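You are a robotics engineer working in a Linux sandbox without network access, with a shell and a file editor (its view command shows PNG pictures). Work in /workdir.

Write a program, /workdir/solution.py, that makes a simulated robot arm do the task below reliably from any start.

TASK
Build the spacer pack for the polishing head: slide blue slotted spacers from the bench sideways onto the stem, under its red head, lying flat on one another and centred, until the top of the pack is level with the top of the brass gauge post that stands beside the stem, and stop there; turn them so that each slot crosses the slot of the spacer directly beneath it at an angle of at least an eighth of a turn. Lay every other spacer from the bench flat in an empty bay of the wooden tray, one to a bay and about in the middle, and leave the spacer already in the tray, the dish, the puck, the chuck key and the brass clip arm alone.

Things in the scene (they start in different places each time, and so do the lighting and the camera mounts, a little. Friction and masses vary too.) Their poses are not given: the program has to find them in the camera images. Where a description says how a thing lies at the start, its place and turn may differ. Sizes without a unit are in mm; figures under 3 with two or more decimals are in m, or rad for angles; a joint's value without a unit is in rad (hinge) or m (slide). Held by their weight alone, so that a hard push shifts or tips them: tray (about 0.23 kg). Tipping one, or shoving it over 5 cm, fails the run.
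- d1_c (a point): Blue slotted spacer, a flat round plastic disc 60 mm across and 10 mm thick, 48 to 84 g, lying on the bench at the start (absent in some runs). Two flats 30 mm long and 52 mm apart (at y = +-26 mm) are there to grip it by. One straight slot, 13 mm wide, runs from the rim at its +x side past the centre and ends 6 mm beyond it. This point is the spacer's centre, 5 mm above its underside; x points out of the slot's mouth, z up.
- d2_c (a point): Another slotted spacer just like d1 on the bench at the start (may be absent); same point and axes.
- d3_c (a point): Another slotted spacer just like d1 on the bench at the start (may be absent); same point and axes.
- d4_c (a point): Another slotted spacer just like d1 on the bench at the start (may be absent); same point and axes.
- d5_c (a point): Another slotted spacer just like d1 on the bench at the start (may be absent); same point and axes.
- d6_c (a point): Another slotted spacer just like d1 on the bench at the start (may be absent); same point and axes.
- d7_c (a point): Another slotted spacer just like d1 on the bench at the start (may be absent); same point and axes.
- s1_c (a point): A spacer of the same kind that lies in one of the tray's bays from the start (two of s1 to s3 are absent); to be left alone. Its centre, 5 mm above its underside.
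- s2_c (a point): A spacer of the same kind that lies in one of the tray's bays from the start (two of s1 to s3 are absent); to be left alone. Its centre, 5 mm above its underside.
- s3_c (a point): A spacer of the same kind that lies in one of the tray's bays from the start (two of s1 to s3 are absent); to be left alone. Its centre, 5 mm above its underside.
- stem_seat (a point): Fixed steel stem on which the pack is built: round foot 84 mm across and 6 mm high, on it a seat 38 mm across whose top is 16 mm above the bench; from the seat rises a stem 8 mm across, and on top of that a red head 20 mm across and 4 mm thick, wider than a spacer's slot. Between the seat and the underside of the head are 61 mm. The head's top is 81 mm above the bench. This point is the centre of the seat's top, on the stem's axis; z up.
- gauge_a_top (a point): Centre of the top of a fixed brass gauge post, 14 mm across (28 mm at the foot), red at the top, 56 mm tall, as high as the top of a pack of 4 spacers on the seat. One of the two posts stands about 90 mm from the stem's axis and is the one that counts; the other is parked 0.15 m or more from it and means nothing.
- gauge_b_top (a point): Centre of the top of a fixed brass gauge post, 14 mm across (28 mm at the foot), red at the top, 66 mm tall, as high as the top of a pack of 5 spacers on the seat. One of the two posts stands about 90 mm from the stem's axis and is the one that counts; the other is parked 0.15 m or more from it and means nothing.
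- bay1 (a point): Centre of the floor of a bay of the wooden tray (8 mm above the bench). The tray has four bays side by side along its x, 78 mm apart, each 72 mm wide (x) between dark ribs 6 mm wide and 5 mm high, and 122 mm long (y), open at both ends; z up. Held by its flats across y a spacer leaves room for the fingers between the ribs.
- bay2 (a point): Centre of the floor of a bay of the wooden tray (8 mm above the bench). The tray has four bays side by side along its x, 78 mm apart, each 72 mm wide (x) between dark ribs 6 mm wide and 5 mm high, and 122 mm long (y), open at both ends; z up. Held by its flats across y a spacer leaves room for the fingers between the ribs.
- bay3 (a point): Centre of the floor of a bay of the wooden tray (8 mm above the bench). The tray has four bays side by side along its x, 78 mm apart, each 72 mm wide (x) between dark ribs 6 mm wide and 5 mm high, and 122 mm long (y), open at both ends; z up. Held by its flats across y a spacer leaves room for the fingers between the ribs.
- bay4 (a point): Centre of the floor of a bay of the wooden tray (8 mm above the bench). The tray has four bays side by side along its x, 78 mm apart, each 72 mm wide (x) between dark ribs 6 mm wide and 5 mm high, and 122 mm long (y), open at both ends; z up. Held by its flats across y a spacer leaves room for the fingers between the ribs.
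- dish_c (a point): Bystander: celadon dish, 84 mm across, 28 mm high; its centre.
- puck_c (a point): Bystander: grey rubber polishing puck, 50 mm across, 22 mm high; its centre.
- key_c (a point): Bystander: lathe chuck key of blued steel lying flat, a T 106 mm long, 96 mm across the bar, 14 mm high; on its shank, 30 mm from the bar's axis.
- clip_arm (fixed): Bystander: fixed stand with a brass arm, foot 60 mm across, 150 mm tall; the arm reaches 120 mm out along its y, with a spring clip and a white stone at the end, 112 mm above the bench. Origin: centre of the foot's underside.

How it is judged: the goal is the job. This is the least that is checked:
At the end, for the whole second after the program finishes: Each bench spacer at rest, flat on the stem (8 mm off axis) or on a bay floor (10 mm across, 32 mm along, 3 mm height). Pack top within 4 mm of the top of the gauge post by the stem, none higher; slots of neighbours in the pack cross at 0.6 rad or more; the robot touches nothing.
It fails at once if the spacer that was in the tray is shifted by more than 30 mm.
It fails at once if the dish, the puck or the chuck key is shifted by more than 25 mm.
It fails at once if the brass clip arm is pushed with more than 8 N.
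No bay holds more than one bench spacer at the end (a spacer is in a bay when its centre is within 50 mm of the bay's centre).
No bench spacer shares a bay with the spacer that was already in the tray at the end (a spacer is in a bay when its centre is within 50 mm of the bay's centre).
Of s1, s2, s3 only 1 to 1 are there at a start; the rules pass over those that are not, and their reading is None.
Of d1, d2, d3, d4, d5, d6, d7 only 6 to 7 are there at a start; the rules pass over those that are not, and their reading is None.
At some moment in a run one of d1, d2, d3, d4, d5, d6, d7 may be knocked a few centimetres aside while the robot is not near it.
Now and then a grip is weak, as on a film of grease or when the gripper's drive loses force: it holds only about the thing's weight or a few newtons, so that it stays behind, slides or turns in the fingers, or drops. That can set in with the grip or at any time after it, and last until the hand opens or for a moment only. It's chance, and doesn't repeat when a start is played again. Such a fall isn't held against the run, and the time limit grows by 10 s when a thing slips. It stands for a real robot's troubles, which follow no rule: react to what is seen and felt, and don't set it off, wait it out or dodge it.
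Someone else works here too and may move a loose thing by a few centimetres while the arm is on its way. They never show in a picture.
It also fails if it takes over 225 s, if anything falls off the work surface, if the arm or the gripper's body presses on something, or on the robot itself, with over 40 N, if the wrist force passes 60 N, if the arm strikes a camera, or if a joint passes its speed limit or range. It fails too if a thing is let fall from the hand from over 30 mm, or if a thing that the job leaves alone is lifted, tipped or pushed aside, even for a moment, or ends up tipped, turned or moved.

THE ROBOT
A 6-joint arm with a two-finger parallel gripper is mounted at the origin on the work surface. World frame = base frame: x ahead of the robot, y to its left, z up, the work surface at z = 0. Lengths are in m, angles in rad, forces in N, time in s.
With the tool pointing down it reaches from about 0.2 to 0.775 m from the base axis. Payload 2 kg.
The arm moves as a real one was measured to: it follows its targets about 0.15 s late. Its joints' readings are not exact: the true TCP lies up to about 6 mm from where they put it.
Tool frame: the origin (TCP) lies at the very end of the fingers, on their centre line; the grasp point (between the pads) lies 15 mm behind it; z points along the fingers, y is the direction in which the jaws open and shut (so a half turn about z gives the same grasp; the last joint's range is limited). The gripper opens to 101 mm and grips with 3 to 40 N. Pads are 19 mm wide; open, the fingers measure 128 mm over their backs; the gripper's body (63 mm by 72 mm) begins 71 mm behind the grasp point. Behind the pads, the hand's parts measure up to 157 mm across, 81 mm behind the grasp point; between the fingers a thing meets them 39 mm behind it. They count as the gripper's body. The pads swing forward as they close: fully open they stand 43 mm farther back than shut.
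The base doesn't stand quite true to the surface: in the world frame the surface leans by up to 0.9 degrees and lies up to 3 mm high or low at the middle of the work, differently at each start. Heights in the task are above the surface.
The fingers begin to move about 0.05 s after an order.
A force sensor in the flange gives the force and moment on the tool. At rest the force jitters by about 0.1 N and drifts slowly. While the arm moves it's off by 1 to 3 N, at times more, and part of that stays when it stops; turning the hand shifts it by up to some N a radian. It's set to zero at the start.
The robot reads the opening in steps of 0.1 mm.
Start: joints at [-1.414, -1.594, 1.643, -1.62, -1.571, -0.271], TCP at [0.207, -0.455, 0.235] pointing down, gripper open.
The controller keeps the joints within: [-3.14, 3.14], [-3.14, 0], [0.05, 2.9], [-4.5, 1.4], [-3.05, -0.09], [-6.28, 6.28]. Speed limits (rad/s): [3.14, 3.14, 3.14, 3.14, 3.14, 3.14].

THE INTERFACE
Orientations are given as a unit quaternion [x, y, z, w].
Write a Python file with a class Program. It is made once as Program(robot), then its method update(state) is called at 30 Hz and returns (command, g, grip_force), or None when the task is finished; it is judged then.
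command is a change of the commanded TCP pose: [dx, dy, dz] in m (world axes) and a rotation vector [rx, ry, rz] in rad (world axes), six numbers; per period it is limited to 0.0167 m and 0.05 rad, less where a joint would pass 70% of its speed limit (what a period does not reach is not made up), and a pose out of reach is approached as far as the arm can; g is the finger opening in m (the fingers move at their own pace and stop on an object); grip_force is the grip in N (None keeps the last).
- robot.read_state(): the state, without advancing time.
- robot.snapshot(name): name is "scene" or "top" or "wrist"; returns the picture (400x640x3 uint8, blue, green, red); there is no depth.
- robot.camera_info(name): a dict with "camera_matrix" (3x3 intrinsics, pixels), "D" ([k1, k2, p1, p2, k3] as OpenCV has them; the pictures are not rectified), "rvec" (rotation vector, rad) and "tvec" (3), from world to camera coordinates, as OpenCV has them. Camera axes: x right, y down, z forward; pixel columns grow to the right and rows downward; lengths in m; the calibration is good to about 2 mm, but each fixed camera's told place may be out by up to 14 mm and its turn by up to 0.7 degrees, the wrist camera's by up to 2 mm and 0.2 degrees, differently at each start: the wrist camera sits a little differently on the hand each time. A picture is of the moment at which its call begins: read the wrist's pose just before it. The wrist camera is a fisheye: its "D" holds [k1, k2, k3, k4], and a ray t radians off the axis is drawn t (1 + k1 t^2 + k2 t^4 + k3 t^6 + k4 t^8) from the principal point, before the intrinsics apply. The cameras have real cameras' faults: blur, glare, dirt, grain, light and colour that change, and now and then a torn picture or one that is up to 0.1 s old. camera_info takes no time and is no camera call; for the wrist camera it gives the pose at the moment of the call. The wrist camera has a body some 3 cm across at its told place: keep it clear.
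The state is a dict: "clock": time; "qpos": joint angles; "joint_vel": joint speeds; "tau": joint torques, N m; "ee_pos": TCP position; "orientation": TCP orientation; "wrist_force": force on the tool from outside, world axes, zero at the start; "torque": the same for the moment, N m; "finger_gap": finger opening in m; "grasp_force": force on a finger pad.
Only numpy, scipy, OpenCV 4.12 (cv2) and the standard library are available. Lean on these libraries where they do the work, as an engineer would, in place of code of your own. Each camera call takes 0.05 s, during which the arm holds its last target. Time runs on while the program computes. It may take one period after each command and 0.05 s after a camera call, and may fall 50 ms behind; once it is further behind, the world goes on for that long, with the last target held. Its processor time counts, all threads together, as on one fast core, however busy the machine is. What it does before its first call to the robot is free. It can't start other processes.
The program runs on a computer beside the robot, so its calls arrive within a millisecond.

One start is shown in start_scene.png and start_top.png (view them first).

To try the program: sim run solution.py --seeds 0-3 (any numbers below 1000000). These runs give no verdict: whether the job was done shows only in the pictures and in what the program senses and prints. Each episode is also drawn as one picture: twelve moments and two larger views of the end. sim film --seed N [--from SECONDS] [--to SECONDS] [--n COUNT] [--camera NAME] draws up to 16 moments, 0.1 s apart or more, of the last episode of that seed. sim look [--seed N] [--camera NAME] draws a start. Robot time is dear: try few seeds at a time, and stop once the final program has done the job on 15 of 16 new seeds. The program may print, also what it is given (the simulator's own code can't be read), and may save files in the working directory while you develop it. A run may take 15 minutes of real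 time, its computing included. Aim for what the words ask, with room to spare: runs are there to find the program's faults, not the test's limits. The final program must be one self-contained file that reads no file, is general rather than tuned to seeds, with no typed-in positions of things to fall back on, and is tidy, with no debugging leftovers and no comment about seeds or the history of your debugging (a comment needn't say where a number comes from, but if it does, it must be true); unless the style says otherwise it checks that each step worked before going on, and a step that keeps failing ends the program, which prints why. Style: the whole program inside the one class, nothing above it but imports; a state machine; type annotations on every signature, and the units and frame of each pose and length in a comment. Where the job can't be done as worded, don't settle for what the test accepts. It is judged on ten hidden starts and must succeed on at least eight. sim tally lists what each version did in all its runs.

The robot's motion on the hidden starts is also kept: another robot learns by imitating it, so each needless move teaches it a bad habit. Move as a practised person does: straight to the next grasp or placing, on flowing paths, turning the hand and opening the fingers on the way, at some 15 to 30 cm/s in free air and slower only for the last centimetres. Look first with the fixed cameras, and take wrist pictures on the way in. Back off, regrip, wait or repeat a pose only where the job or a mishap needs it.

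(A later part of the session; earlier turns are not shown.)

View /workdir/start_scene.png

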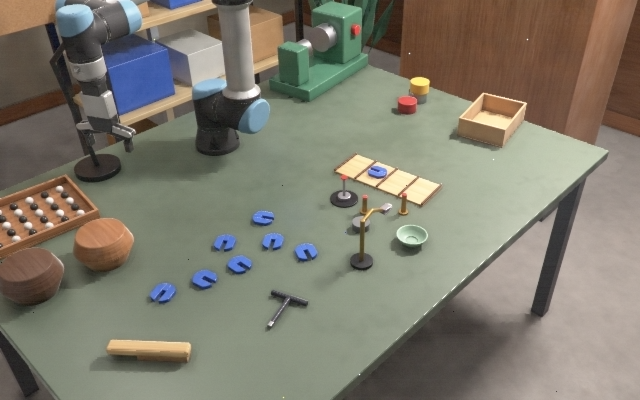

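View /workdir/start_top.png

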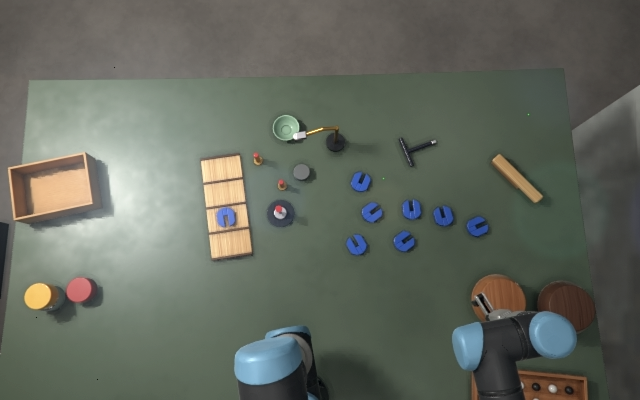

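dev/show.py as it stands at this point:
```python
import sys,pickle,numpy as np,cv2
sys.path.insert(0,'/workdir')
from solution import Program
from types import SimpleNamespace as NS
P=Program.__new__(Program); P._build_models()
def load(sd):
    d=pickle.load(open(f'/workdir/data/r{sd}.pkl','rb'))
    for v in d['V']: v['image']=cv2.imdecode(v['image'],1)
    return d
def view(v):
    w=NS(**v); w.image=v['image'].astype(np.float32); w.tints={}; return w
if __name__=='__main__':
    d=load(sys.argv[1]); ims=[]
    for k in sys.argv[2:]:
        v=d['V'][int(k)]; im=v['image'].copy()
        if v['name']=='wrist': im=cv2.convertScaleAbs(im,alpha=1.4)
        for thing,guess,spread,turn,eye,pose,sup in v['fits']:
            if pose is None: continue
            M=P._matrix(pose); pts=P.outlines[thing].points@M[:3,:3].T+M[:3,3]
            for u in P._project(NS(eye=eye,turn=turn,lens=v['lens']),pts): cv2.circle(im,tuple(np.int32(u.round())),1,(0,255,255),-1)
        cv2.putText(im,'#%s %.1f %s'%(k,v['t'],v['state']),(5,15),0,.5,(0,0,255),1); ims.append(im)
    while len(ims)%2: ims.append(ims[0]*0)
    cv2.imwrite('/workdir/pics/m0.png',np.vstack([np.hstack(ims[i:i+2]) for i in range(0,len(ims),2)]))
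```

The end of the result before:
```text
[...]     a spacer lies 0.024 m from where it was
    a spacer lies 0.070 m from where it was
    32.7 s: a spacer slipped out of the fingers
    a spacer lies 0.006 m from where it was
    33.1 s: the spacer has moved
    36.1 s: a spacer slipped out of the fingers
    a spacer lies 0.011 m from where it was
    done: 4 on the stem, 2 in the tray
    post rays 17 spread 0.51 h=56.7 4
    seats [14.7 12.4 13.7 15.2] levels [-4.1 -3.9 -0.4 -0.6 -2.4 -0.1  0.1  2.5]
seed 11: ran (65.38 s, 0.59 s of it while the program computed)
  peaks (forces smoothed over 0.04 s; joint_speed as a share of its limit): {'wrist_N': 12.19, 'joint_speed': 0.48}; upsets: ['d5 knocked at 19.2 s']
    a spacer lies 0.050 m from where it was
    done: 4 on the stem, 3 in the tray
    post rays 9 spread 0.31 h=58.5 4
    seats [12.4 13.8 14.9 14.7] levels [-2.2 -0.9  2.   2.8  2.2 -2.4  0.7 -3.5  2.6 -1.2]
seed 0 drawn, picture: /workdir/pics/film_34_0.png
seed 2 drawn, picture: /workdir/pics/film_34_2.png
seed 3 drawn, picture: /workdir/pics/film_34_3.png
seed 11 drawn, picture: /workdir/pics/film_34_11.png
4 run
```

```bash
cd /workdir; cat > dev/l.py <<'E'
import sys,pickle,numpy as np
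np.set_printoptions(precision=1,suppress=True,linewidth=200)
d=pickle.load(open(f'/workdir/data/r{sys.argv[1]}.pkl','rb'))
for a,b in zip(sys.argv[2::2],sys.argv[3::2]):
  for l in d['L']:
    st=l['st']
    if float(a)<=st['clock']<=float(b): print('%.2f %-8s'%(st['clock'],l['state']),l['grip'][:3]*1e3,'aim',l['aim'][:3]*1e3,'gap %.1f gf %.1f'%(st['finger_gap']*1e3,st['grasp_force']),st['wrist_force'])
  print()
E
python3 dev/l.py 0 3.8 4.3 6.5 7.3 29.8 30.5; python3 dev/l.py 3 32.1 32.8 35.5 36.2; awk '$1<8' data/r0.txt | cut -c1-120; python3 dev/show.py 0 12 14 24 25 40 60
```

View /workdir/pics/m0.png

```text
3.82 reach    [ 441.1 -214.    20.3] aim [ 441.1 -213.9   15. ] gap 66.0 gf 0.0 [-5.7 -1.9 -1. ]
3.85 reach    [ 441.1 -214.    19.1] aim [ 441.1 -213.9   15. ] gap 66.0 gf 0.0 [-6.2 -2.1 -0.8]
3.88 reach    [ 441.1 -213.9   18. ] aim [ 441.1 -213.9   15. ] gap 66.0 gf 0.0 [-6.1 -2.2 -1.1]
3.92 reach    [ 441.1 -213.9   17.2] aim [ 441.1 -213.9   15. ] gap 66.0 gf 0.0 [-6.2 -1.8 -1.6]
3.95 reach    [ 441.1 -213.9   16.5] aim [ 441.1 -213.9   15. ] gap 66.0 gf 0.0 [-6.4 -1.7 -1.1]
3.98 grasp    [ 441.1 -213.9   16. ] aim [ 441.1 -213.9   15. ] gap 66.0 gf 0.0 [-6.4 -1.9 -0.8]
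4.02 grasp    [ 441.1 -213.9   15.7] aim [ 441.1 -213.9   15. ] gap 66.0 gf 0.0 [-6.8 -1.6 -1. ]
4.05 grasp    [ 441.1 -213.9   15.4] aim [ 441.1 -213.9   15. ] gap 64.8 gf 0.0 [-6.3 -2.  -1.3]
4.08 grasp    [ 441.1 -213.9   15.3] aim [ 441.1 -213.9   15. ] gap 60.9 gf 0.0 [-6.4 -2.  -1.2]
4.12 grasp    [ 441.1 -213.9   15.2] aim [ 441.1 -213.9   15. ] gap 56.7 gf 0.0 [-6.2 -2.1 -1.1]
4.15 grasp    [ 441.1 -213.9   15.1] aim [ 441.1 -213.9   15. ] gap 52.6 gf 1.5 [-6.8  0.2  1.5]
4.18 grasp    [ 441.4 -213.9   15.3] aim [ 441.1 -213.9   15.4] gap 49.4 gf 14.5 [-8.2 -0.  13. ]
4.22 grasp    [ 441.8 -214.5   15.8] aim [ 441.1 -213.9   15.8] gap 48.4 gf 8.8 [-8.  -2.3 15.9]
4.25 recover  [ 441.9 -214.6   16. ] aim [ 441.1 -213.9   15.8] gap 48.3 gf 8.1 [-8.1 -1.8 13.5]
4.28 recover  [ 441.8 -214.6   16.1] aim [ 441.1 -213.9   15.8] gap 48.3 gf 7.2 [-7.3 -2.4 10.8]

6.52 reach    [ 549.3 -216.6   28.8] aim [ 549.  -216.6   17.4] gap 66.0 gf 0.0 [-6.4 -2.1 -0.9]
6.55 reach    [ 549.3 -216.6   26.8] aim [ 549.  -216.6   16.4] gap 66.0 gf 0.0 [-6.5 -2.1 -1.1]
6.58 reach    [ 549.2 -216.6   24.9] aim [ 549.  -216.6   15.5] gap 66.0 gf 0.0 [-6.1 -1.8 -0.9]
6.62 reach    [ 549.1 -216.6   23.2] aim [ 549.  -216.6   14.8] gap 66.0 gf 0.0 [-6.1 -1.3 -1. ]
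6.65 reach    [ 549.1 -216.6   21.7] aim [ 549.  -216.6   14.3] gap 66.0 gf 0.0 [-5.8 -1.8 -1.2]
6.68 reach    [ 549.1 -216.6   20.3] aim [ 549.  -216.6   14.3] gap 66.0 gf 0.0 [-5.4 -1.7 -0.9]
6.72 reach    [ 549.  -216.6   19. ] aim [ 549.  -216.6   14.3] gap 66.0 gf 0.0 [-6.1 -1.9 -0.8]
6.75 reach    [ 549.  -216.6   17.9] aim [ 549.  -216.6   14.3] gap 66.0 gf 0.0 [-5.8 -1.5 -0.7]
6.78 reach    [ 549.  -216.6   17. ] aim [ 549.  -216.6   14.3] gap 66.0 gf 0.0 [-6.4 -1.6 -1. ]
6.82 reach    [ 549.  -216.6   16.2] aim [ 549.  -216.6   14.3] gap 66.0 gf 0.0 [-6.  -1.6 -1.4]
6.85 grasp    [ 549.  -216.6   15.7] aim [ 549.  -216.6   14.3] gap 66.0 gf 0.0 [-5.7 -1.7 -0.8]
6.88 grasp    [ 549.  -216.6   15.2] aim [ 549.  -216.6   14.3] gap 66.0 gf 0.0 [-6.2 -1.5 -1. ]
6.92 grasp    [ 549.  -216.6   15. ] aim [ 549.  -216.6   14.3] gap 64.8 gf 0.0 [-6.3 -1.7 -1.1]
6.95 grasp    [ 549.  -216.6   14.7] aim [ 549.  -216.6   14.3] gap 60.9 gf 0.0 [-6.2 -1.5 -0.9]
6.98 grasp    [ 549.  -216.6   14.6] aim [ 549.  -216.6   14.3] gap 56.7 gf 0.0 [-6.2 -1.5 -1. ]
7.02 grasp    [ 549.1 -216.5   14.5] aim [ 549.  -216.6   14.3] gap 52.5 gf 0.0 [-6.  -1.1 -1. ]
7.05 grasp    [ 549.2 -216.7   14.7] aim [ 549.  -216.6   14.3] gap 50.2 gf 16.0 [-7.4 -1.1  7.7]
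7.08 thread   [ 549.3 -216.8   14.9] aim [ 549.  -216.6   15.2] gap 50.1 gf 16.1 [-7.3 -0.8  5.3]
7.17 thread   [ 549.3 -216.8   14.9] aim [ 549.  -216.6   20.6] gap 50.1 gf 16.1 [-7.8 -0.7  5.8]
7.20 thread   [ 549.3 -216.8   14.9] aim [ 549.  -216.6   24.1] gap 50.1 gf 16.1 [-7.6 -0.6  5.2]
7.23 recover  [ 549.3 -216.7   15.1] aim [ 549.  -216.6   24.1] gap 49.9 gf 17.4 [-5.2 -1.7  0.3]
7.27 recover  [ 549.  -216.6   15.6] aim [ 549.  -216.6   24.1] gap 49.7 gf 18.0 [-6.8 -1.3 -2.6]
7.30 recover  [ 548.9 -216.5   16.7] aim [ 549.  -216.6   24.1] gap 50.9 gf 3.2 [-6.2 -1.7 -2.2]

29.82 reach    [ 672.1 -233.3   18.5] aim [ 672.1 -233.3   14.1] gap 66.0 gf 0.0 [-6.9 -1.4 -0.8]
29.85 reach    [ 672.1 -233.3   17.4] aim [ 672.1 -233.3   14.1] gap 66.0 gf 0.0 [-6.3 -1.8 -1.3]
29.88 reach    [ 672.1 -233.3   16.5] aim [ 672.1 -233.3   14.1] gap 66.0 gf 0.0 [-6.7 -2.3 -1. ]
29.92 reach    [ 672.1 -233.3   15.8] aim [ 672.1 -233.3   14.1] gap 66.0 gf 0.0 [-6.8 -1.9 -1. ]
29.95 grasp    [ 672.1 -233.3   15.3] aim [ 672.1 -233.3   14.1] gap 66.0 gf 0.0 [-6.9 -2.2 -1.2]
29.98 grasp    [ 672.1 -233.3   14.9] aim [ 672.1 -233.3   14.1] gap 66.0 gf 0.0 [-6.2 -2.  -0.7]
30.02 grasp    [ 672.1 -233.3   14.6] aim [ 672.1 -233.3   14.1] gap 64.8 gf 0.0 [-6.7 -2.2 -1.2]
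30.05 grasp    [ 672.1 -233.3   14.4] aim [ 672.1 -233.3   14.1] gap 60.9 gf 0.0 [-6.4 -1.9 -1.2]
30.08 grasp    [ 672.1 -233.3   14.3] aim [ 672.1 -233.3   14.1] gap 56.7 gf 0.0 [-6.4 -2.5 -1.2]
30.12 grasp    [ 672.1 -233.2   14.2] aim [ 672.1 -233.3   14.1] gap 52.5 gf 0.0 [-6.6 -2.7 -0.9]
30.15 grasp    [ 672.3 -233.4   14.5] aim [ 672.1 -233.3   14.1] gap 50.4 gf 17.2 [-7.3 -2.5  4.3]
30.18 thread   [ 672.4 -233.4   14.6] aim [ 672.1 -233.3   15. ] gap 50.4 gf 16.8 [-7.4 -2.1  3.5]
30.27 thread   [ 672.4 -233.4   14.6] aim [ 672.1 -233.3   20.3] gap 50.4 gf 16.9 [-7.4 -1.9  3.8]
30.30 thread   [ 672.4 -233.4   14.6] aim [ 672.1 -233.3   23.9] gap 50.4 gf 16.9 [-7.3 -2.1  3.1]
30.33 thread   [ 672.3 -233.4   14.7] aim [ 672.1 -233.3   28.3] gap 50.3 gf 17.7 [-6.9 -2.5 -0.2]
30.37 thread   [ 672.1 -233.3   15.3] aim [ 672.1 -233.3   33.6] gap 50.2 gf 17.8 [-6.8 -2.4 -1.3]
30.40 recover  [ 672.  -233.3   16.5] aim [ 672.1 -233.3   33.6] gap 49.5 gf 16.4 [-6.2 -2.9 -1.1]
30.43 recover  [ 672.  -233.3   18.3] aim [ 672.1 -233.3   33.6] gap 48.2 gf 0.0 [-6.3 -3.1 -1.7]
30.47 recover  [ 672.  -233.2   20.6] aim [ 672.1 -233.3   33.6] gap 49.2 gf 0.0 [-6.5 -2.3 -1.7]
30.50 recover  [ 672.1 -233.2   23.2] aim [ 672.1 -233.3   33.6] gap 53.1 gf 0.0 [-6.6 -2.1 -1.1]

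32.11 grasp    [ 441.6 -330.7    3.8] aim [ 441.7 -330.8    2.6] gap 66.0 gf 0.0 [-1.2 -0.2  0.1]
32.14 grasp    [ 441.6 -330.7    3.5] aim [ 441.7 -330.8    2.6] gap 66.0 gf 0.0 [-1.9 -0.1 -0.1]
32.17 grasp    [ 441.6 -330.8    3.2] aim [ 441.7 -330.8    2.6] gap 64.8 gf 0.0 [-1.8 -0.1 -0.3]
32.21 grasp    [ 441.6 -330.8    3. ] aim [ 441.7 -330.8    2.6] gap 60.9 gf 0.0 [-1.7 -0.1 -0.6]
32.24 grasp    [ 441.6 -330.8    2.9] aim [ 441.7 -330.8    2.6] gap 56.7 gf 0.0 [-1.2 -0.1 -0.6]
32.27 grasp    [ 441.6 -330.8    2.8] aim [ 441.7 -330.8    2.6] gap 52.5 gf 0.7 [-2.4  0.2  0.7]
32.31 grasp    [ 441.8 -331.     3. ] aim [ 441.7 -330.8    2.6] gap 51.2 gf 17.2 [-2.2  0.5  4.4]
32.34 stow     [ 441.8 -331.     3. ] aim [ 441.7 -330.8    3.5] gap 51.2 gf 17.3 [-2.6  0.6  4.2]
32.42 stow     [ 441.8 -331.     3. ] aim [ 441.7 -330.8    8.9] gap 51.2 gf 17.3 [-2.7  0.5  4.6]
32.46 stow     [ 441.8 -331.     3. ] aim [ 441.7 -330.8   12.4] gap 51.2 gf 18.3 [-2.  -0.2  1.1]
32.49 stow     [ 441.7 -330.9    3.1] aim [ 441.7 -330.8   16.9] gap 51.6 gf 9.1 [-1.6 -0.  -1.7]
32.52 stow     [ 441.6 -330.7    3.7] aim [ 441.7 -330.8   22.2] gap 51.8 gf 3.5 [-2.  -0.4 -1.4]
32.56 stow     [ 441.5 -330.7    5.1] aim [ 441.5 -330.2   28.4] gap 51.8 gf 2.2 [-1.6 -0.3 -1.1]
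32.59 stow     [ 441.5 -330.7    6.9] aim [ 441.  -328.9   35.4] gap 51.8 gf 1.3 [-1.6 -0.6 -1.4]
32.62 stow     [ 441.5 -330.7    9.3] aim [ 440.  -326.1   42.7] gap 50.7 gf 0.0 [-1.8 -1.  -0.7]
32.66 recover  [ 441.5 -330.6   12.3] aim [ 440.  -326.1   42.7] gap 48.3 gf 0.0 [-1.4 -0.2 -1.3]
32.69 recover  [ 441.5 -330.3   16.1] aim [ 440.  -326.1   42.7] gap 48.1 gf 0.0 [-0.7 -0.2 -1. ]
32.73 recover  [ 441.3 -330.    20.5] aim [ 440.  -326.1   42.7] gap 49.1 gf 0.0 [-1.2 -0.2 -0.5]
32.76 recover  [ 441.2 -329.4   25.2] aim [ 440.  -326.1   42.7] gap 53.0 gf 0.0 [-2.   0.1 -0. ]
32.79 recover  [ 441.  -328.9   29.5] aim [ 440.  -326.1   42.7] gap 57.2 gf 0.0 [-2.   0.6  0.9]

35.52 stow     [ 407.6 -235.1   66.6] aim [ 387.2 -178.5   66.6] gap 51.2 gf 18.5 [-1.7 -0.1 -1.6]
35.56 stow     [ 404.7 -227.    66.7] aim [ 384.3 -170.3   66.6] gap 51.2 gf 18.5 [-1.7  0.2 -0.3]
35.59 stow     [ 401.8 -218.8   66.8] aim [ 381.4 -162.1   66.6] gap 51.2 gf 18.5 [-1.6 -0.3 -0.8]
35.62 stow     [ 398.9 -210.6   66.9] aim [ 378.5 -154.    66.6] gap 51.2 gf 18.5 [-2.  -1.1 -0.6]
35.66 stow     [ 396.  -202.5   66.9] aim [ 375.5 -145.8   66.6] gap 51.2 gf 18.5 [-1.4 -0.6 -0.5]
35.69 stow     [ 393.1 -194.3   66.9] aim [ 372.6 -137.6   66.6] gap 51.2 gf 18.5 [-0.6  0.4 -0.5]
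35.73 stow     [ 390.2 -186.1   67. ] aim [ 369.7 -129.4   66.6] gap 51.2 gf 18.5 [-1.  -0.5 -0.8]
35.76 stow     [ 387.3 -177.9   67. ] aim [ 366.8 -121.3   66.6] gap 51.2 gf 18.5 [-1.5 -0.4 -1. ]
35.79 stow     [ 384.4 -169.7   67. ] aim [ 363.9 -113.1   66.6] gap 51.2 gf 18.5 [-0.5 -0.7 -0.8]
35.83 stow     [ 381.5 -161.6   67. ] aim [ 361.3 -104.8   66.6] gap 51.2 gf 18.5 [-1.3 -0.1 -0.5]
35.86 stow     [ 378.6 -153.4   67. ] aim [358.7 -96.6  66.6] gap 51.2 gf 18.5 [-1.7 -1.  -2.2]
35.89 stow     [ 375.7 -145.2   67. ] aim [356.2 -88.3  66.6] gap 51.2 gf 18.5 [-1.8 -0.2 -1.3]
35.92 stow     [ 372.9 -137.    67. ] aim [354.3 -79.8  66.6] gap 51.2 gf 18.5 [-2.   1.4 -0.6]
35.96 stow     [ 370.  -128.8   67. ] aim [352.4 -71.3  66.6] gap 51.2 gf 18.5 [-1.9  0.4 -0.3]
35.99 stow     [ 367.3 -120.6   67. ] aim [350.7 -62.8  66.6] gap 51.2 gf 18.5 [-1.6 -0.1 -0.1]
36.02 stow     [ 364.6 -112.3   67. ] aim [349.6 -54.2  66.6] gap 51.6 gf 8.3 [-1.2  0.4 -0.8]
36.06 stow     [ 362.1 -104.    67. ] aim [348.5 -45.6  66.6] gap 51.7 gf 5.4 [-1.3 -0.   0.4]
36.09 stow     [359.8 -95.7  66.9] aim [347.7 -37.   66.6] gap 50.7 gf 0.0 [-1.4  1.6  1.5]
36.12 recover  [357.7 -87.4  66.9] aim [347.7 -37.   66.6] gap 48.3 gf 0.0 [-1.6  0.4  0.1]
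36.16 recover  [355.7 -78.9  66.9] aim [347.7 -37.   66.6] gap 48.1 gf 0.0 [-1.6 -0.4 -0.3]
36.19 recover  [354.  -70.7  66.9] aim [347.7 -37.   66.6] gap 49.1 gf 0.0 [-1.6  1.3  0.2]

0.03    tray top [585.4 234.8 8.0 0.0 0.0 -5.0] 1.22
0.03 == choose aim [208.1 -456.4 243.5 -0.0 10.0 -65.5] err [0.0 -0.0 0.0 0.0 -0.0 -0.0] held None gap 100.8 gf 0.0 seat
0.03 == reach aim [208.1 -456.4 243.5 -0.0 10.0 -65.5] err [0.0 -0.0 0.0 0.0 -0.0 -0.0] held None gap 100.8 gf 0.0 seats
0.03    fit #2 spacer [442.9 -211.7 -9.3 0.5 0.6 149.7] sup 0.34 shown 1.00
0.93    fit #3 spacer [438.1 -214.9 3.2 0.2 0.0 163.1] sup 0.41 shown 1.00
1.15    fit #4 spacer [438.8 -214.9 1.0 0.4 -0.0 160.4] sup 0.39 shown 1.00
1.37    fit #5 spacer [437.4 -216.3 6.5 -0.0 -0.0 170.9] sup 0.38 shown 1.00
1.58    fit #6 spacer [433.6 -221.4 16.1 0.2 -0.2 170.0] sup 0.41 shown 1.00
1.80    fit #7 spacer [435.4 -220.0 21.5 -0.5 -0.3 172.0] sup 0.45 shown 1.00
2.02    fit #8 spacer [437.4 -217.1 19.0 0.3 0.0 -7.3] sup 0.67 shown 1.00
2.02       fused [438.1 -214.9 14.8 0.3 -0.0 -7.3] False zprior 5.0 5.7
2.23    fit #9 spacer [438.3 -218.0 22.0 0.1 -0.0 -13.9] sup 0.55 shown 1.00
2.45    fit #10 spacer [443.7 -210.3 17.2 0.3 -0.3 -5.3] sup 0.71 shown 1.00
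2.45       fused [438.4 -216.9 17.5 0.3 0.0 -7.2] True zprior 5.0 5.7
2.67    fit #11 spacer [445.5 -211.8 21.8 0.5 -0.2 -11.5] sup 0.74 shown 1.00
2.67       fused [444.5 -210.9 17.5 0.5 -0.3 -9.1] True zprior 5.0 5.7
2.88    fit #12 spacer [442.6 -214.8 21.7 0.2 0.3 -11.1] sup 0.86 shown 0.97
2.88       fused [443.3 -213.4 19.8 0.3 -0.1 -9.8] True zprior 5.0 5.7
3.10    fit #13 spacer [441.2 -214.1 15.4 0.7 0.6 -10.5] sup 0.83 shown 1.00
3.10       fused [442.1 -214.2 18.5 0.4 0.1 -10.1] True zprior 5.0 5.7
3.32    fit #14 spacer [439.1 -214.0 10.5 1.0 0.4 -9.0] sup 0.77 shown 1.00
3.32       fused [440.9 -214.2 15.4 0.5 0.2 -9.3] True zprior 5.0 5.7
3.53    fit #15 spacer [441.4 -213.4 14.0 0.3 0.3 -11.1] sup 0.78 shown 1.00
3.53       fused [441.1 -213.9 15.0 0.5 0.2 -9.8] True zprior 5.0 5.7
3.98 == grasp aim [441.1 -213.9 15.0 0.0 0.0 -9.8] err [-0.0 0.0 1.1 0.0 0.0 0.0] held None gap 66.0 gf 0.0 seats []
4.25 RETRY the fingers shut on nothing recover
4.25 ->  recover
4.25 == recover aim [441.1 -213.9 15.8 0.0 0.0 -9.8] err [0.7 -0.7 0.2 -0.1 -0.1 -0.0] held None gap 48.3 gf 8.1 seats [
4.65    tray top [589.5 215.5 8.0 0.0 0.0 -5.0] 1.64
4.65    tray scene [577.5 234.9 8.0 0.0 0.0 -5.0] 1.32
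4.65 == choose aim [441.1 -213.9 15.8 0.0 0.0 -9.8] err [0.0 -0.0 0.0 -0.0 -0.0 -0.0] held None gap 66.0 gf 0.0 seats []
4.65 == reach aim [441.1 -213.9 15.8 0.0 0.0 -9.8] err [0.0 -0.0 0.0 -0.0 -0.0 -0.0] held None gap 66.0 gf 0.0 seats []
5.25    fit #18 spacer [548.5 -216.0 13.6 -0.1 0.0 -11.2] sup 0.90 shown 0.70
5.25       fused [548.5 -216.0 14.2 -0.1 0.0 -11.2] False zprior 14.4 1.7
5.47    fit #19 spacer [553.9 -215.4 -10.0 0.0 0.2 -10.8] sup 0.64 shown 1.00
5.68    fit #20 spacer [550.5 -216.4 20.6 0.4 0.3 -14.4] sup 0.87 shown 1.00
5.68       fused [549.0 -216.2 15.5 0.1 0.2 -13.0] True zprior 14.4 1.8
5.90    fit #21 spacer [550.0 -216.7 16.5 0.8 0.6 -13.2] sup 0.82 shown 1.00
5.90       fused [549.5 -216.4 15.4 0.4 0.3 -13.0] True zprior 14.4 1.8
6.12    fit #22 spacer [548.3 -216.6 12.1 0.9 0.6 -12.0] sup 0.76 shown 1.00
6.12       fused [549.3 -216.5 15.0 0.5 0.4 -12.8] True zprior 14.4 1.7
6.33    fit #23 spacer [547.6 -216.5 10.3 1.1 0.6 -11.6] sup 0.72 shown 0.99
6.33       fused [549.0 -216.6 14.3 0.6 0.4 -12.6] True zprior 14.4 1.7
6.85 == grasp aim [549.0 -216.6 14.3 0.0 0.0 -12.6] err [-0.0 0.0 1.3 0.0 0.0 -0.0] held None gap 66.0 gf 0.0 seats []
7.08    fit #24 spacer [1.1 -0.7 -2.1 -0.2 2.5 -2.4] sup 0.77 shown 1.00
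7.08    fit #24 spacer [1.6 -0.6 -0.5 -0.0 0.0 -2.9] sup 0.76 shown 1.00
7.08 == thread aim [549.0 -216.6 14.3 0.0 0.0 -12.6] err [0.3 -0.2 0.5 -0.0 -0.1 0.0] held [0.8 -0.4 -0.5 0.0 0.0 -1.7] 
7.23 RETRY a spacer slipped out of the fingers recover
7.23 ->  recover
7.23 == recover aim [549.0 -216.6 24.1 0.0 0.0 -12.6] err [0.2 -0.1 -9.1 -0.0 -0.0 0.0] held [0.8 -0.4 -0.5 0.0 0.0 -1.7
7.63    tray top [589.5 215.6 8.0 0.0 0.0 -5.0] 1.65
7.63    tray scene [577.3 235.4 8.0 0.0 0.0 -5.0] 1.34
7.63 == choose aim [549.0 -216.6 24.1 0.0 0.0 -12.6] err [0.0 -0.0 -0.2 -0.0 -0.0 0.0] held None gap 66.0 gf 0.0 seats [
7.63 == reach aim [549.0 -216.6 24.1 0.0 0.0 -12.6] err [0.0 -0.0 -0.2 -0.0 -0.0 0.0] held None gap 66.0 gf 0.0 seats []
7.63    fit #27 spacer [548.8 -217.7 11.6 1.9 9.3 -13.3] sup 0.87 shown 0.90
7.63       fused [548.8 -217.7 11.7 1.9 9.3 -13.3] False zprior 14.4 10.0
7.95    fit #28 spacer [548.5 -217.6 11.0 1.9 9.6 -13.5] sup 0.81 shown 0.90
7.95       fused [548.7 -217.6 11.4 1.9 9.4 -13.4] True zprior 14.4 10.0
```

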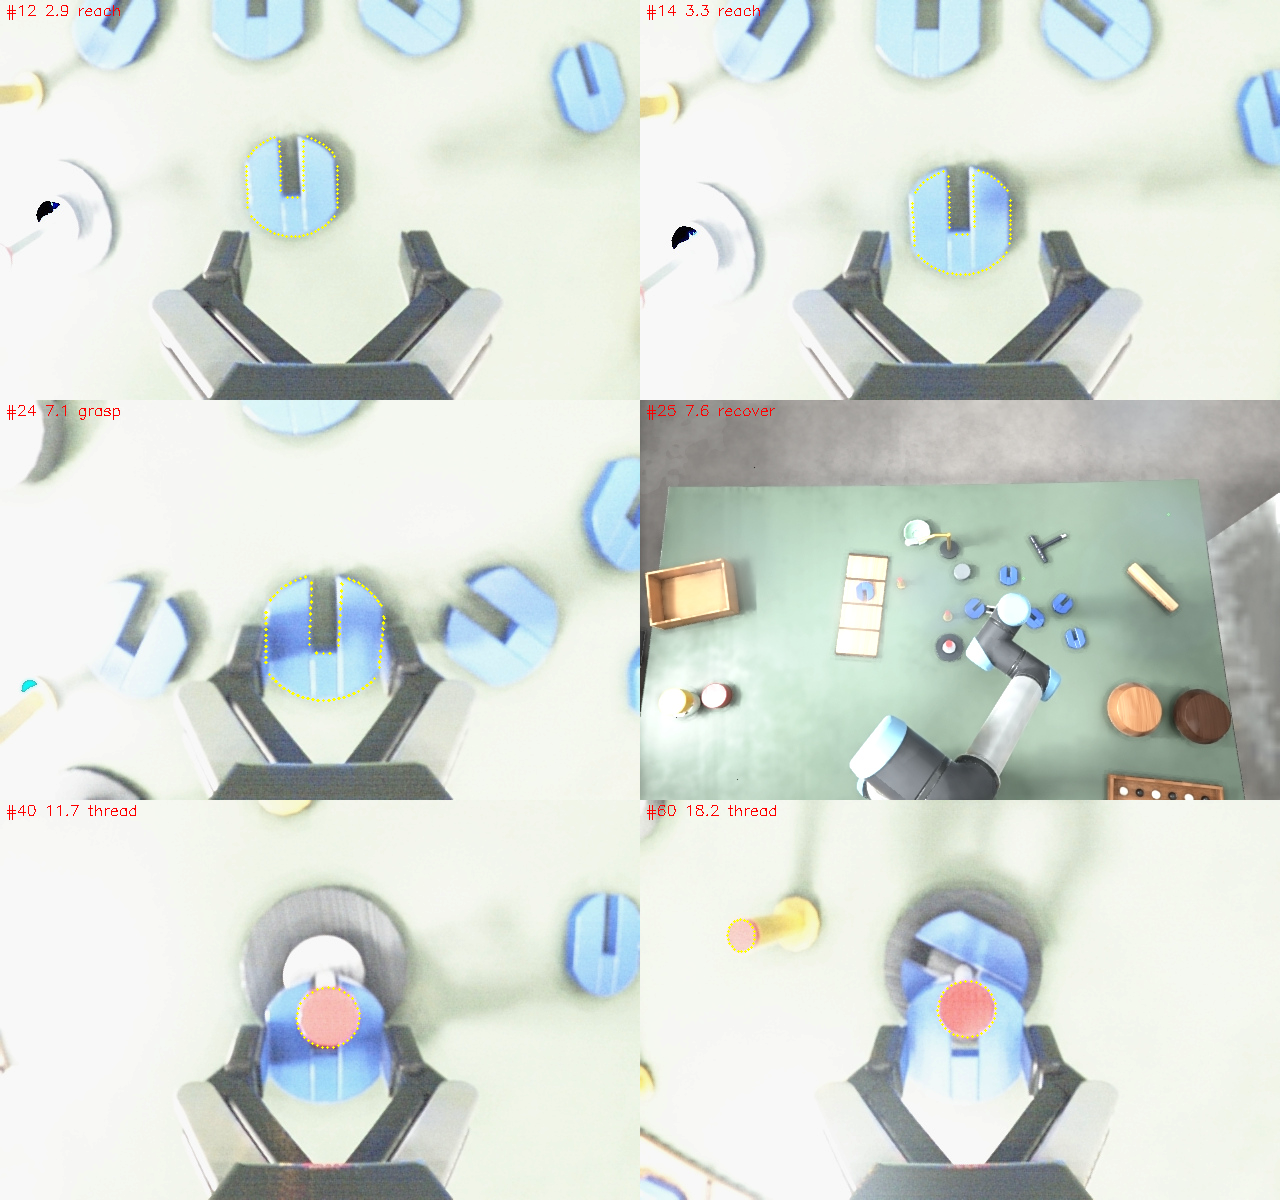

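```bash
cd /workdir; awk '$1>49 && $1<54' data/r0.txt | grep -E "==|spacer" | cut -c1-110 | head -40; awk '$1>82 && $1<87' data/r0.txt | cut -c1-110 | head -40; awk '$1>48 && $1<52' data/r2.txt | grep -E "tray|==" | cut -c1-110; cat > dev/i.py <<'E'
from show import *
ims=[]
for sd,ks in ((0,(14,24,36)),(3,(13,15,20))):
    d=load(sd); r=[];q=[]
    for k in ks:
        v=view(d['V'][k]); c=v.image[130:310,230:410]
        r.append(cv2.resize(c*1.4,None,fx=2.8,fy=2.8,interpolation=cv2.INTER_CUBIC))
        b=P._tint(v,'blue')[130:310,230:410]; q.append(cv2.resize(np.dstack([b/b.max()*230+25]*3),None,fx=2.8,fy=2.8))
    ims+=[np.hstack(r),np.hstack(q)][:2 if sd==0 else 1]
cv2.imwrite('pics/m0.png',np.clip(np.vstack(ims),0,255).astype(np.uint8))
E
python3 dev/i.py
```

View /workdir/pics/m0.png

```text
49.33 == grasp aim [471.1 -425.1 11.8 0.0 0.0 10.7] err [-0.0 0.1 1.1 0.0 0.0 -0.0] held None gap 66.0 gf 0.0 
49.57    fit #157 spacer [-0.0 -0.6 -3.1 0.0 2.5 -1.7] sup 0.79 shown 1.00
49.57    fit #157 spacer [0.8 -0.5 -0.4 0.0 0.0 -2.5] sup 0.77 shown 1.00
49.57 == stow aim [471.1 -425.1 11.8 0.0 0.0 10.7] err [0.2 -0.2 0.4 -0.0 -0.0 -0.0] held [0.4 -0.3 -0.4 0.0 0
51.72    fit #158 spacer [0.1 -1.0 -1.3 -0.1 2.2 -1.5] sup 0.63 shown 1.00
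51.72    fit #158 spacer [0.4 -1.0 -0.4 -0.0 0.0 -1.4] sup 0.64 shown 1.00
51.93    fit #159 spacer [0.1 -1.1 -1.3 -0.6 0.6 -0.9] sup 0.78 shown 1.00
51.93    fit #159 spacer [0.5 -1.2 -0.4 -0.0 0.0 -0.6] sup 0.82 shown 1.00
52.15    fit #160 spacer [0.2 -1.1 -1.5 -0.4 0.8 -1.0] sup 0.82 shown 1.00
52.15    fit #160 spacer [0.6 -1.1 -0.4 -0.0 0.0 -0.9] sup 0.79 shown 1.00
52.37    fit #161 spacer [1.0 -0.8 1.1 -0.4 -3.5 -2.0] sup 0.82 shown 1.00
52.37    fit #161 spacer [0.7 -1.0 -0.4 -0.0 -0.0 -1.0] sup 0.78 shown 1.00
52.58    fit #162 spacer [0.3 -1.3 -0.8 -1.1 -3.2 -0.1] sup 0.82 shown 1.00
52.58    fit #162 spacer [0.7 -1.3 -0.5 -0.0 -0.0 0.1] sup 0.82 shown 1.00
52.80    fit #163 spacer [0.9 -0.9 0.3 -0.4 -5.1 -1.0] sup 0.84 shown 1.00
52.80    fit #163 spacer [1.2 -0.9 -0.5 -0.0 -0.0 -1.0] sup 0.86 shown 1.00
53.02    fit #164 spacer [0.8 -1.1 -0.6 -0.1 -4.3 -0.5] sup 0.83 shown 1.00
53.02    fit #164 spacer [1.3 -1.1 -0.5 -0.0 -0.0 -0.6] sup 0.80 shown 1.00
53.23    fit #165 spacer [2.3 -0.8 4.9 -0.3 -10.9 -1.7] sup 0.80 shown 1.00
53.45    fit #166 spacer [2.5 -0.7 6.5 -0.2 -13.6 -2.6] sup 0.75 shown 1.00
53.45 RETRY carrying a spacer: askew set_aside
53.45 == set_aside aim [550.0 223.8 46.5 0.0 0.0 -4.3] err [-0.1 -0.1 2.2 -0.0 0.0 0.0] held [2.4 -0.7 5.7 -0.
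82.03 == grasp aim [565.7 -124.7 12.3 0.0 0.0 -40.3] err [-0.1 0.0 1.1 -0.0 0.0 0.0] held None gap 66.0 gf 0.0
82.27    fit #225 spacer [-0.8 -0.8 -3.2 -0.4 0.8 -0.9] sup 0.87 shown 1.00
82.27    fit #225 spacer [0.4 -1.0 -0.4 -0.0 -0.0 -0.6] sup 0.83 shown 1.00
82.27 == stow aim [565.7 -124.7 12.3 0.0 0.0 -40.3] err [0.2 -0.1 0.4 0.0 -0.0 0.0] held [0.2 -0.6 -0.4 0.0 -0
83.35    fit #226 spacer [-0.0 -1.2 -1.9 -0.4 2.3 -0.7] sup 0.82 shown 1.00
83.35    fit #226 spacer [0.4 -1.3 -0.4 -0.0 0.0 -0.8] sup 0.86 shown 1.00
83.35    tray wrist [589.4 215.3 16.1 0.0 0.0 -7.9] 0.10
83.57    fit #227 spacer [0.2 -1.2 -1.8 -0.3 3.4 -1.3] sup 0.86 shown 1.00
83.57    fit #227 spacer [0.5 -1.1 -0.4 -0.0 0.0 -1.4] sup 0.86 shown 1.00
83.57    tray wrist [588.9 215.8 16.1 0.0 0.0 -5.0] 0.24
83.78    fit #228 spacer [0.6 -1.1 -0.9 -0.4 2.6 -1.7] sup 0.87 shown 1.00
83.78    fit #228 spacer [0.5 -1.0 -0.4 -0.0 0.0 -1.8] sup 0.86 shown 1.00
83.78    tray wrist [587.9 220.6 16.1 0.0 0.0 -5.0] 0.33
84.00    fit #229 spacer [0.1 -1.3 -1.9 -0.2 4.7 -1.8] sup 0.89 shown 1.00
84.00    fit #229 spacer [0.4 -1.2 -0.4 -0.0 0.0 -1.9] sup 0.84 shown 1.00
84.00    tray wrist [589.2 219.9 16.1 0.0 0.0 -5.0] 0.40
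84.00       fused [589.2 219.9 16.1 -0.0 0.0 -5.0] False zprior 16.1 0.5
84.22    fit #230 spacer [0.8 -1.3 0.3 -0.8 -3.5 -1.3] sup 0.83 shown 1.00
84.22    fit #230 spacer [0.9 -1.4 -0.4 -0.0 -0.0 -0.9] sup 0.83 shown 1.00
84.22    tray wrist [589.3 221.0 16.1 0.0 0.0 -5.0] 0.27
84.43    fit #231 spacer [0.8 -1.1 -0.4 -0.2 -2.3 -1.5] sup 0.87 shown 1.00
84.43    fit #231 spacer [1.0 -1.2 -0.4 -0.0 -0.0 -1.6] sup 0.87 shown 1.00
84.43    tray wrist [589.8 220.4 16.1 0.0 0.0 -5.0] 0.15
84.65    fit #232 spacer [1.3 -1.1 0.7 -0.1 -3.6 -1.6] sup 0.84 shown 1.00
84.65    fit #232 spacer [1.1 -1.3 -0.4 -0.0 -0.0 -1.5] sup 0.85 shown 1.00
84.65    tray wrist [589.0 220.2 16.1 0.0 0.0 -7.9] 0.17
84.87    fit #233 spacer [2.7 -0.9 5.9 -0.1 -10.2 -2.3] sup 0.80 shown 1.00
84.87    tray wrist [589.0 220.5 16.1 0.0 0.0 -7.9] 0.17
85.08    fit #234 spacer [3.1 -0.6 7.5 -0.3 -12.4 -4.5] sup 0.77 shown 1.00
85.08    tray wrist [588.9 220.6 16.1 0.0 0.0 -7.9] 0.17
85.30    fit #235 spacer [2.8 -0.6 6.6 -0.4 -12.6 -4.7] sup 0.75 shown 1.00
85.30    fit #235 spacer [3.2 -0.7 6.7 -0.0 -11.3 -4.7] sup 0.78 shown 1.00
85.30    tray wrist [589.3 220.7 16.1 0.0 0.0 -5.0] 0.15
85.52    fit #236 spacer [1.3 -1.1 1.2 -0.5 -7.2 -2.6] sup 0.80 shown 1.00
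85.52    tray wrist [589.5 220.5 16.1 0.0 0.0 -5.0] 0.20
85.73    fit #237 spacer [1.2 -1.0 0.7 -0.5 -6.4 -3.1] sup 0.80 shown 1.00
85.73    tray wrist [589.5 220.4 16.1 0.0 0.0 -5.0] 0.20
85.95    fit #238 spacer [0.6 -1.1 -0.7 -0.6 -5.2 -2.7] sup 0.84 shown 1.00
85.95    fit #238 spacer [1.1 -1.0 1.0 -0.0 -6.8 -2.8] sup 0.78 shown 1.00
85.95    tray wrist [589.4 220.4 16.1 0.0 0.0 -5.0] 0.21
48.19    tray wrist [441.7 397.7 13.6 0.0 0.0 1.2] 0.60
48.41    tray wrist [442.2 397.9 13.6 0.0 0.0 1.2] 0.57
48.83 == lower aim [402.9 397.6 26.0 0.0 0.0 1.9] err [-0.1 0.1 5.5 -0.0 0.0 -0.0] held [0.6 -0.7 -0.3 0.0 0.0
49.52 == release aim [402.9 397.6 20.1 0.0 0.0 1.9] err [-0.1 0.1 -0.2 -0.0 0.0 -0.0] held [0.6 -0.7 -0.3 0.0 
49.69 == choose aim [402.9 397.6 20.1 0.0 0.0 1.9] err [-0.0 0.1 -0.4 -0.0 0.0 -0.0] held None gap 64.7 gf 0.0
49.69 == verify aim [402.9 397.6 20.1 0.0 0.0 1.9] err [-0.0 0.1 -0.4 -0.0 0.0 -0.0] held None gap 64.7 gf 0.0
51.04    tray scene [431.5 377.8 8.0 0.0 0.0 1.2] 1.06
51.04 == choose aim [388.7 383.5 110.0 0.0 0.0 1.9] err [3.7 3.8 -0.8 0.0 -0.0 -0.0] held None gap 66.0 gf 0.0
51.04 == reach aim [388.7 383.5 110.0 0.0 0.0 1.9] err [3.7 3.8 -0.8 0.0 -0.0 -0.0] held None gap 66.0 gf 0.0
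```

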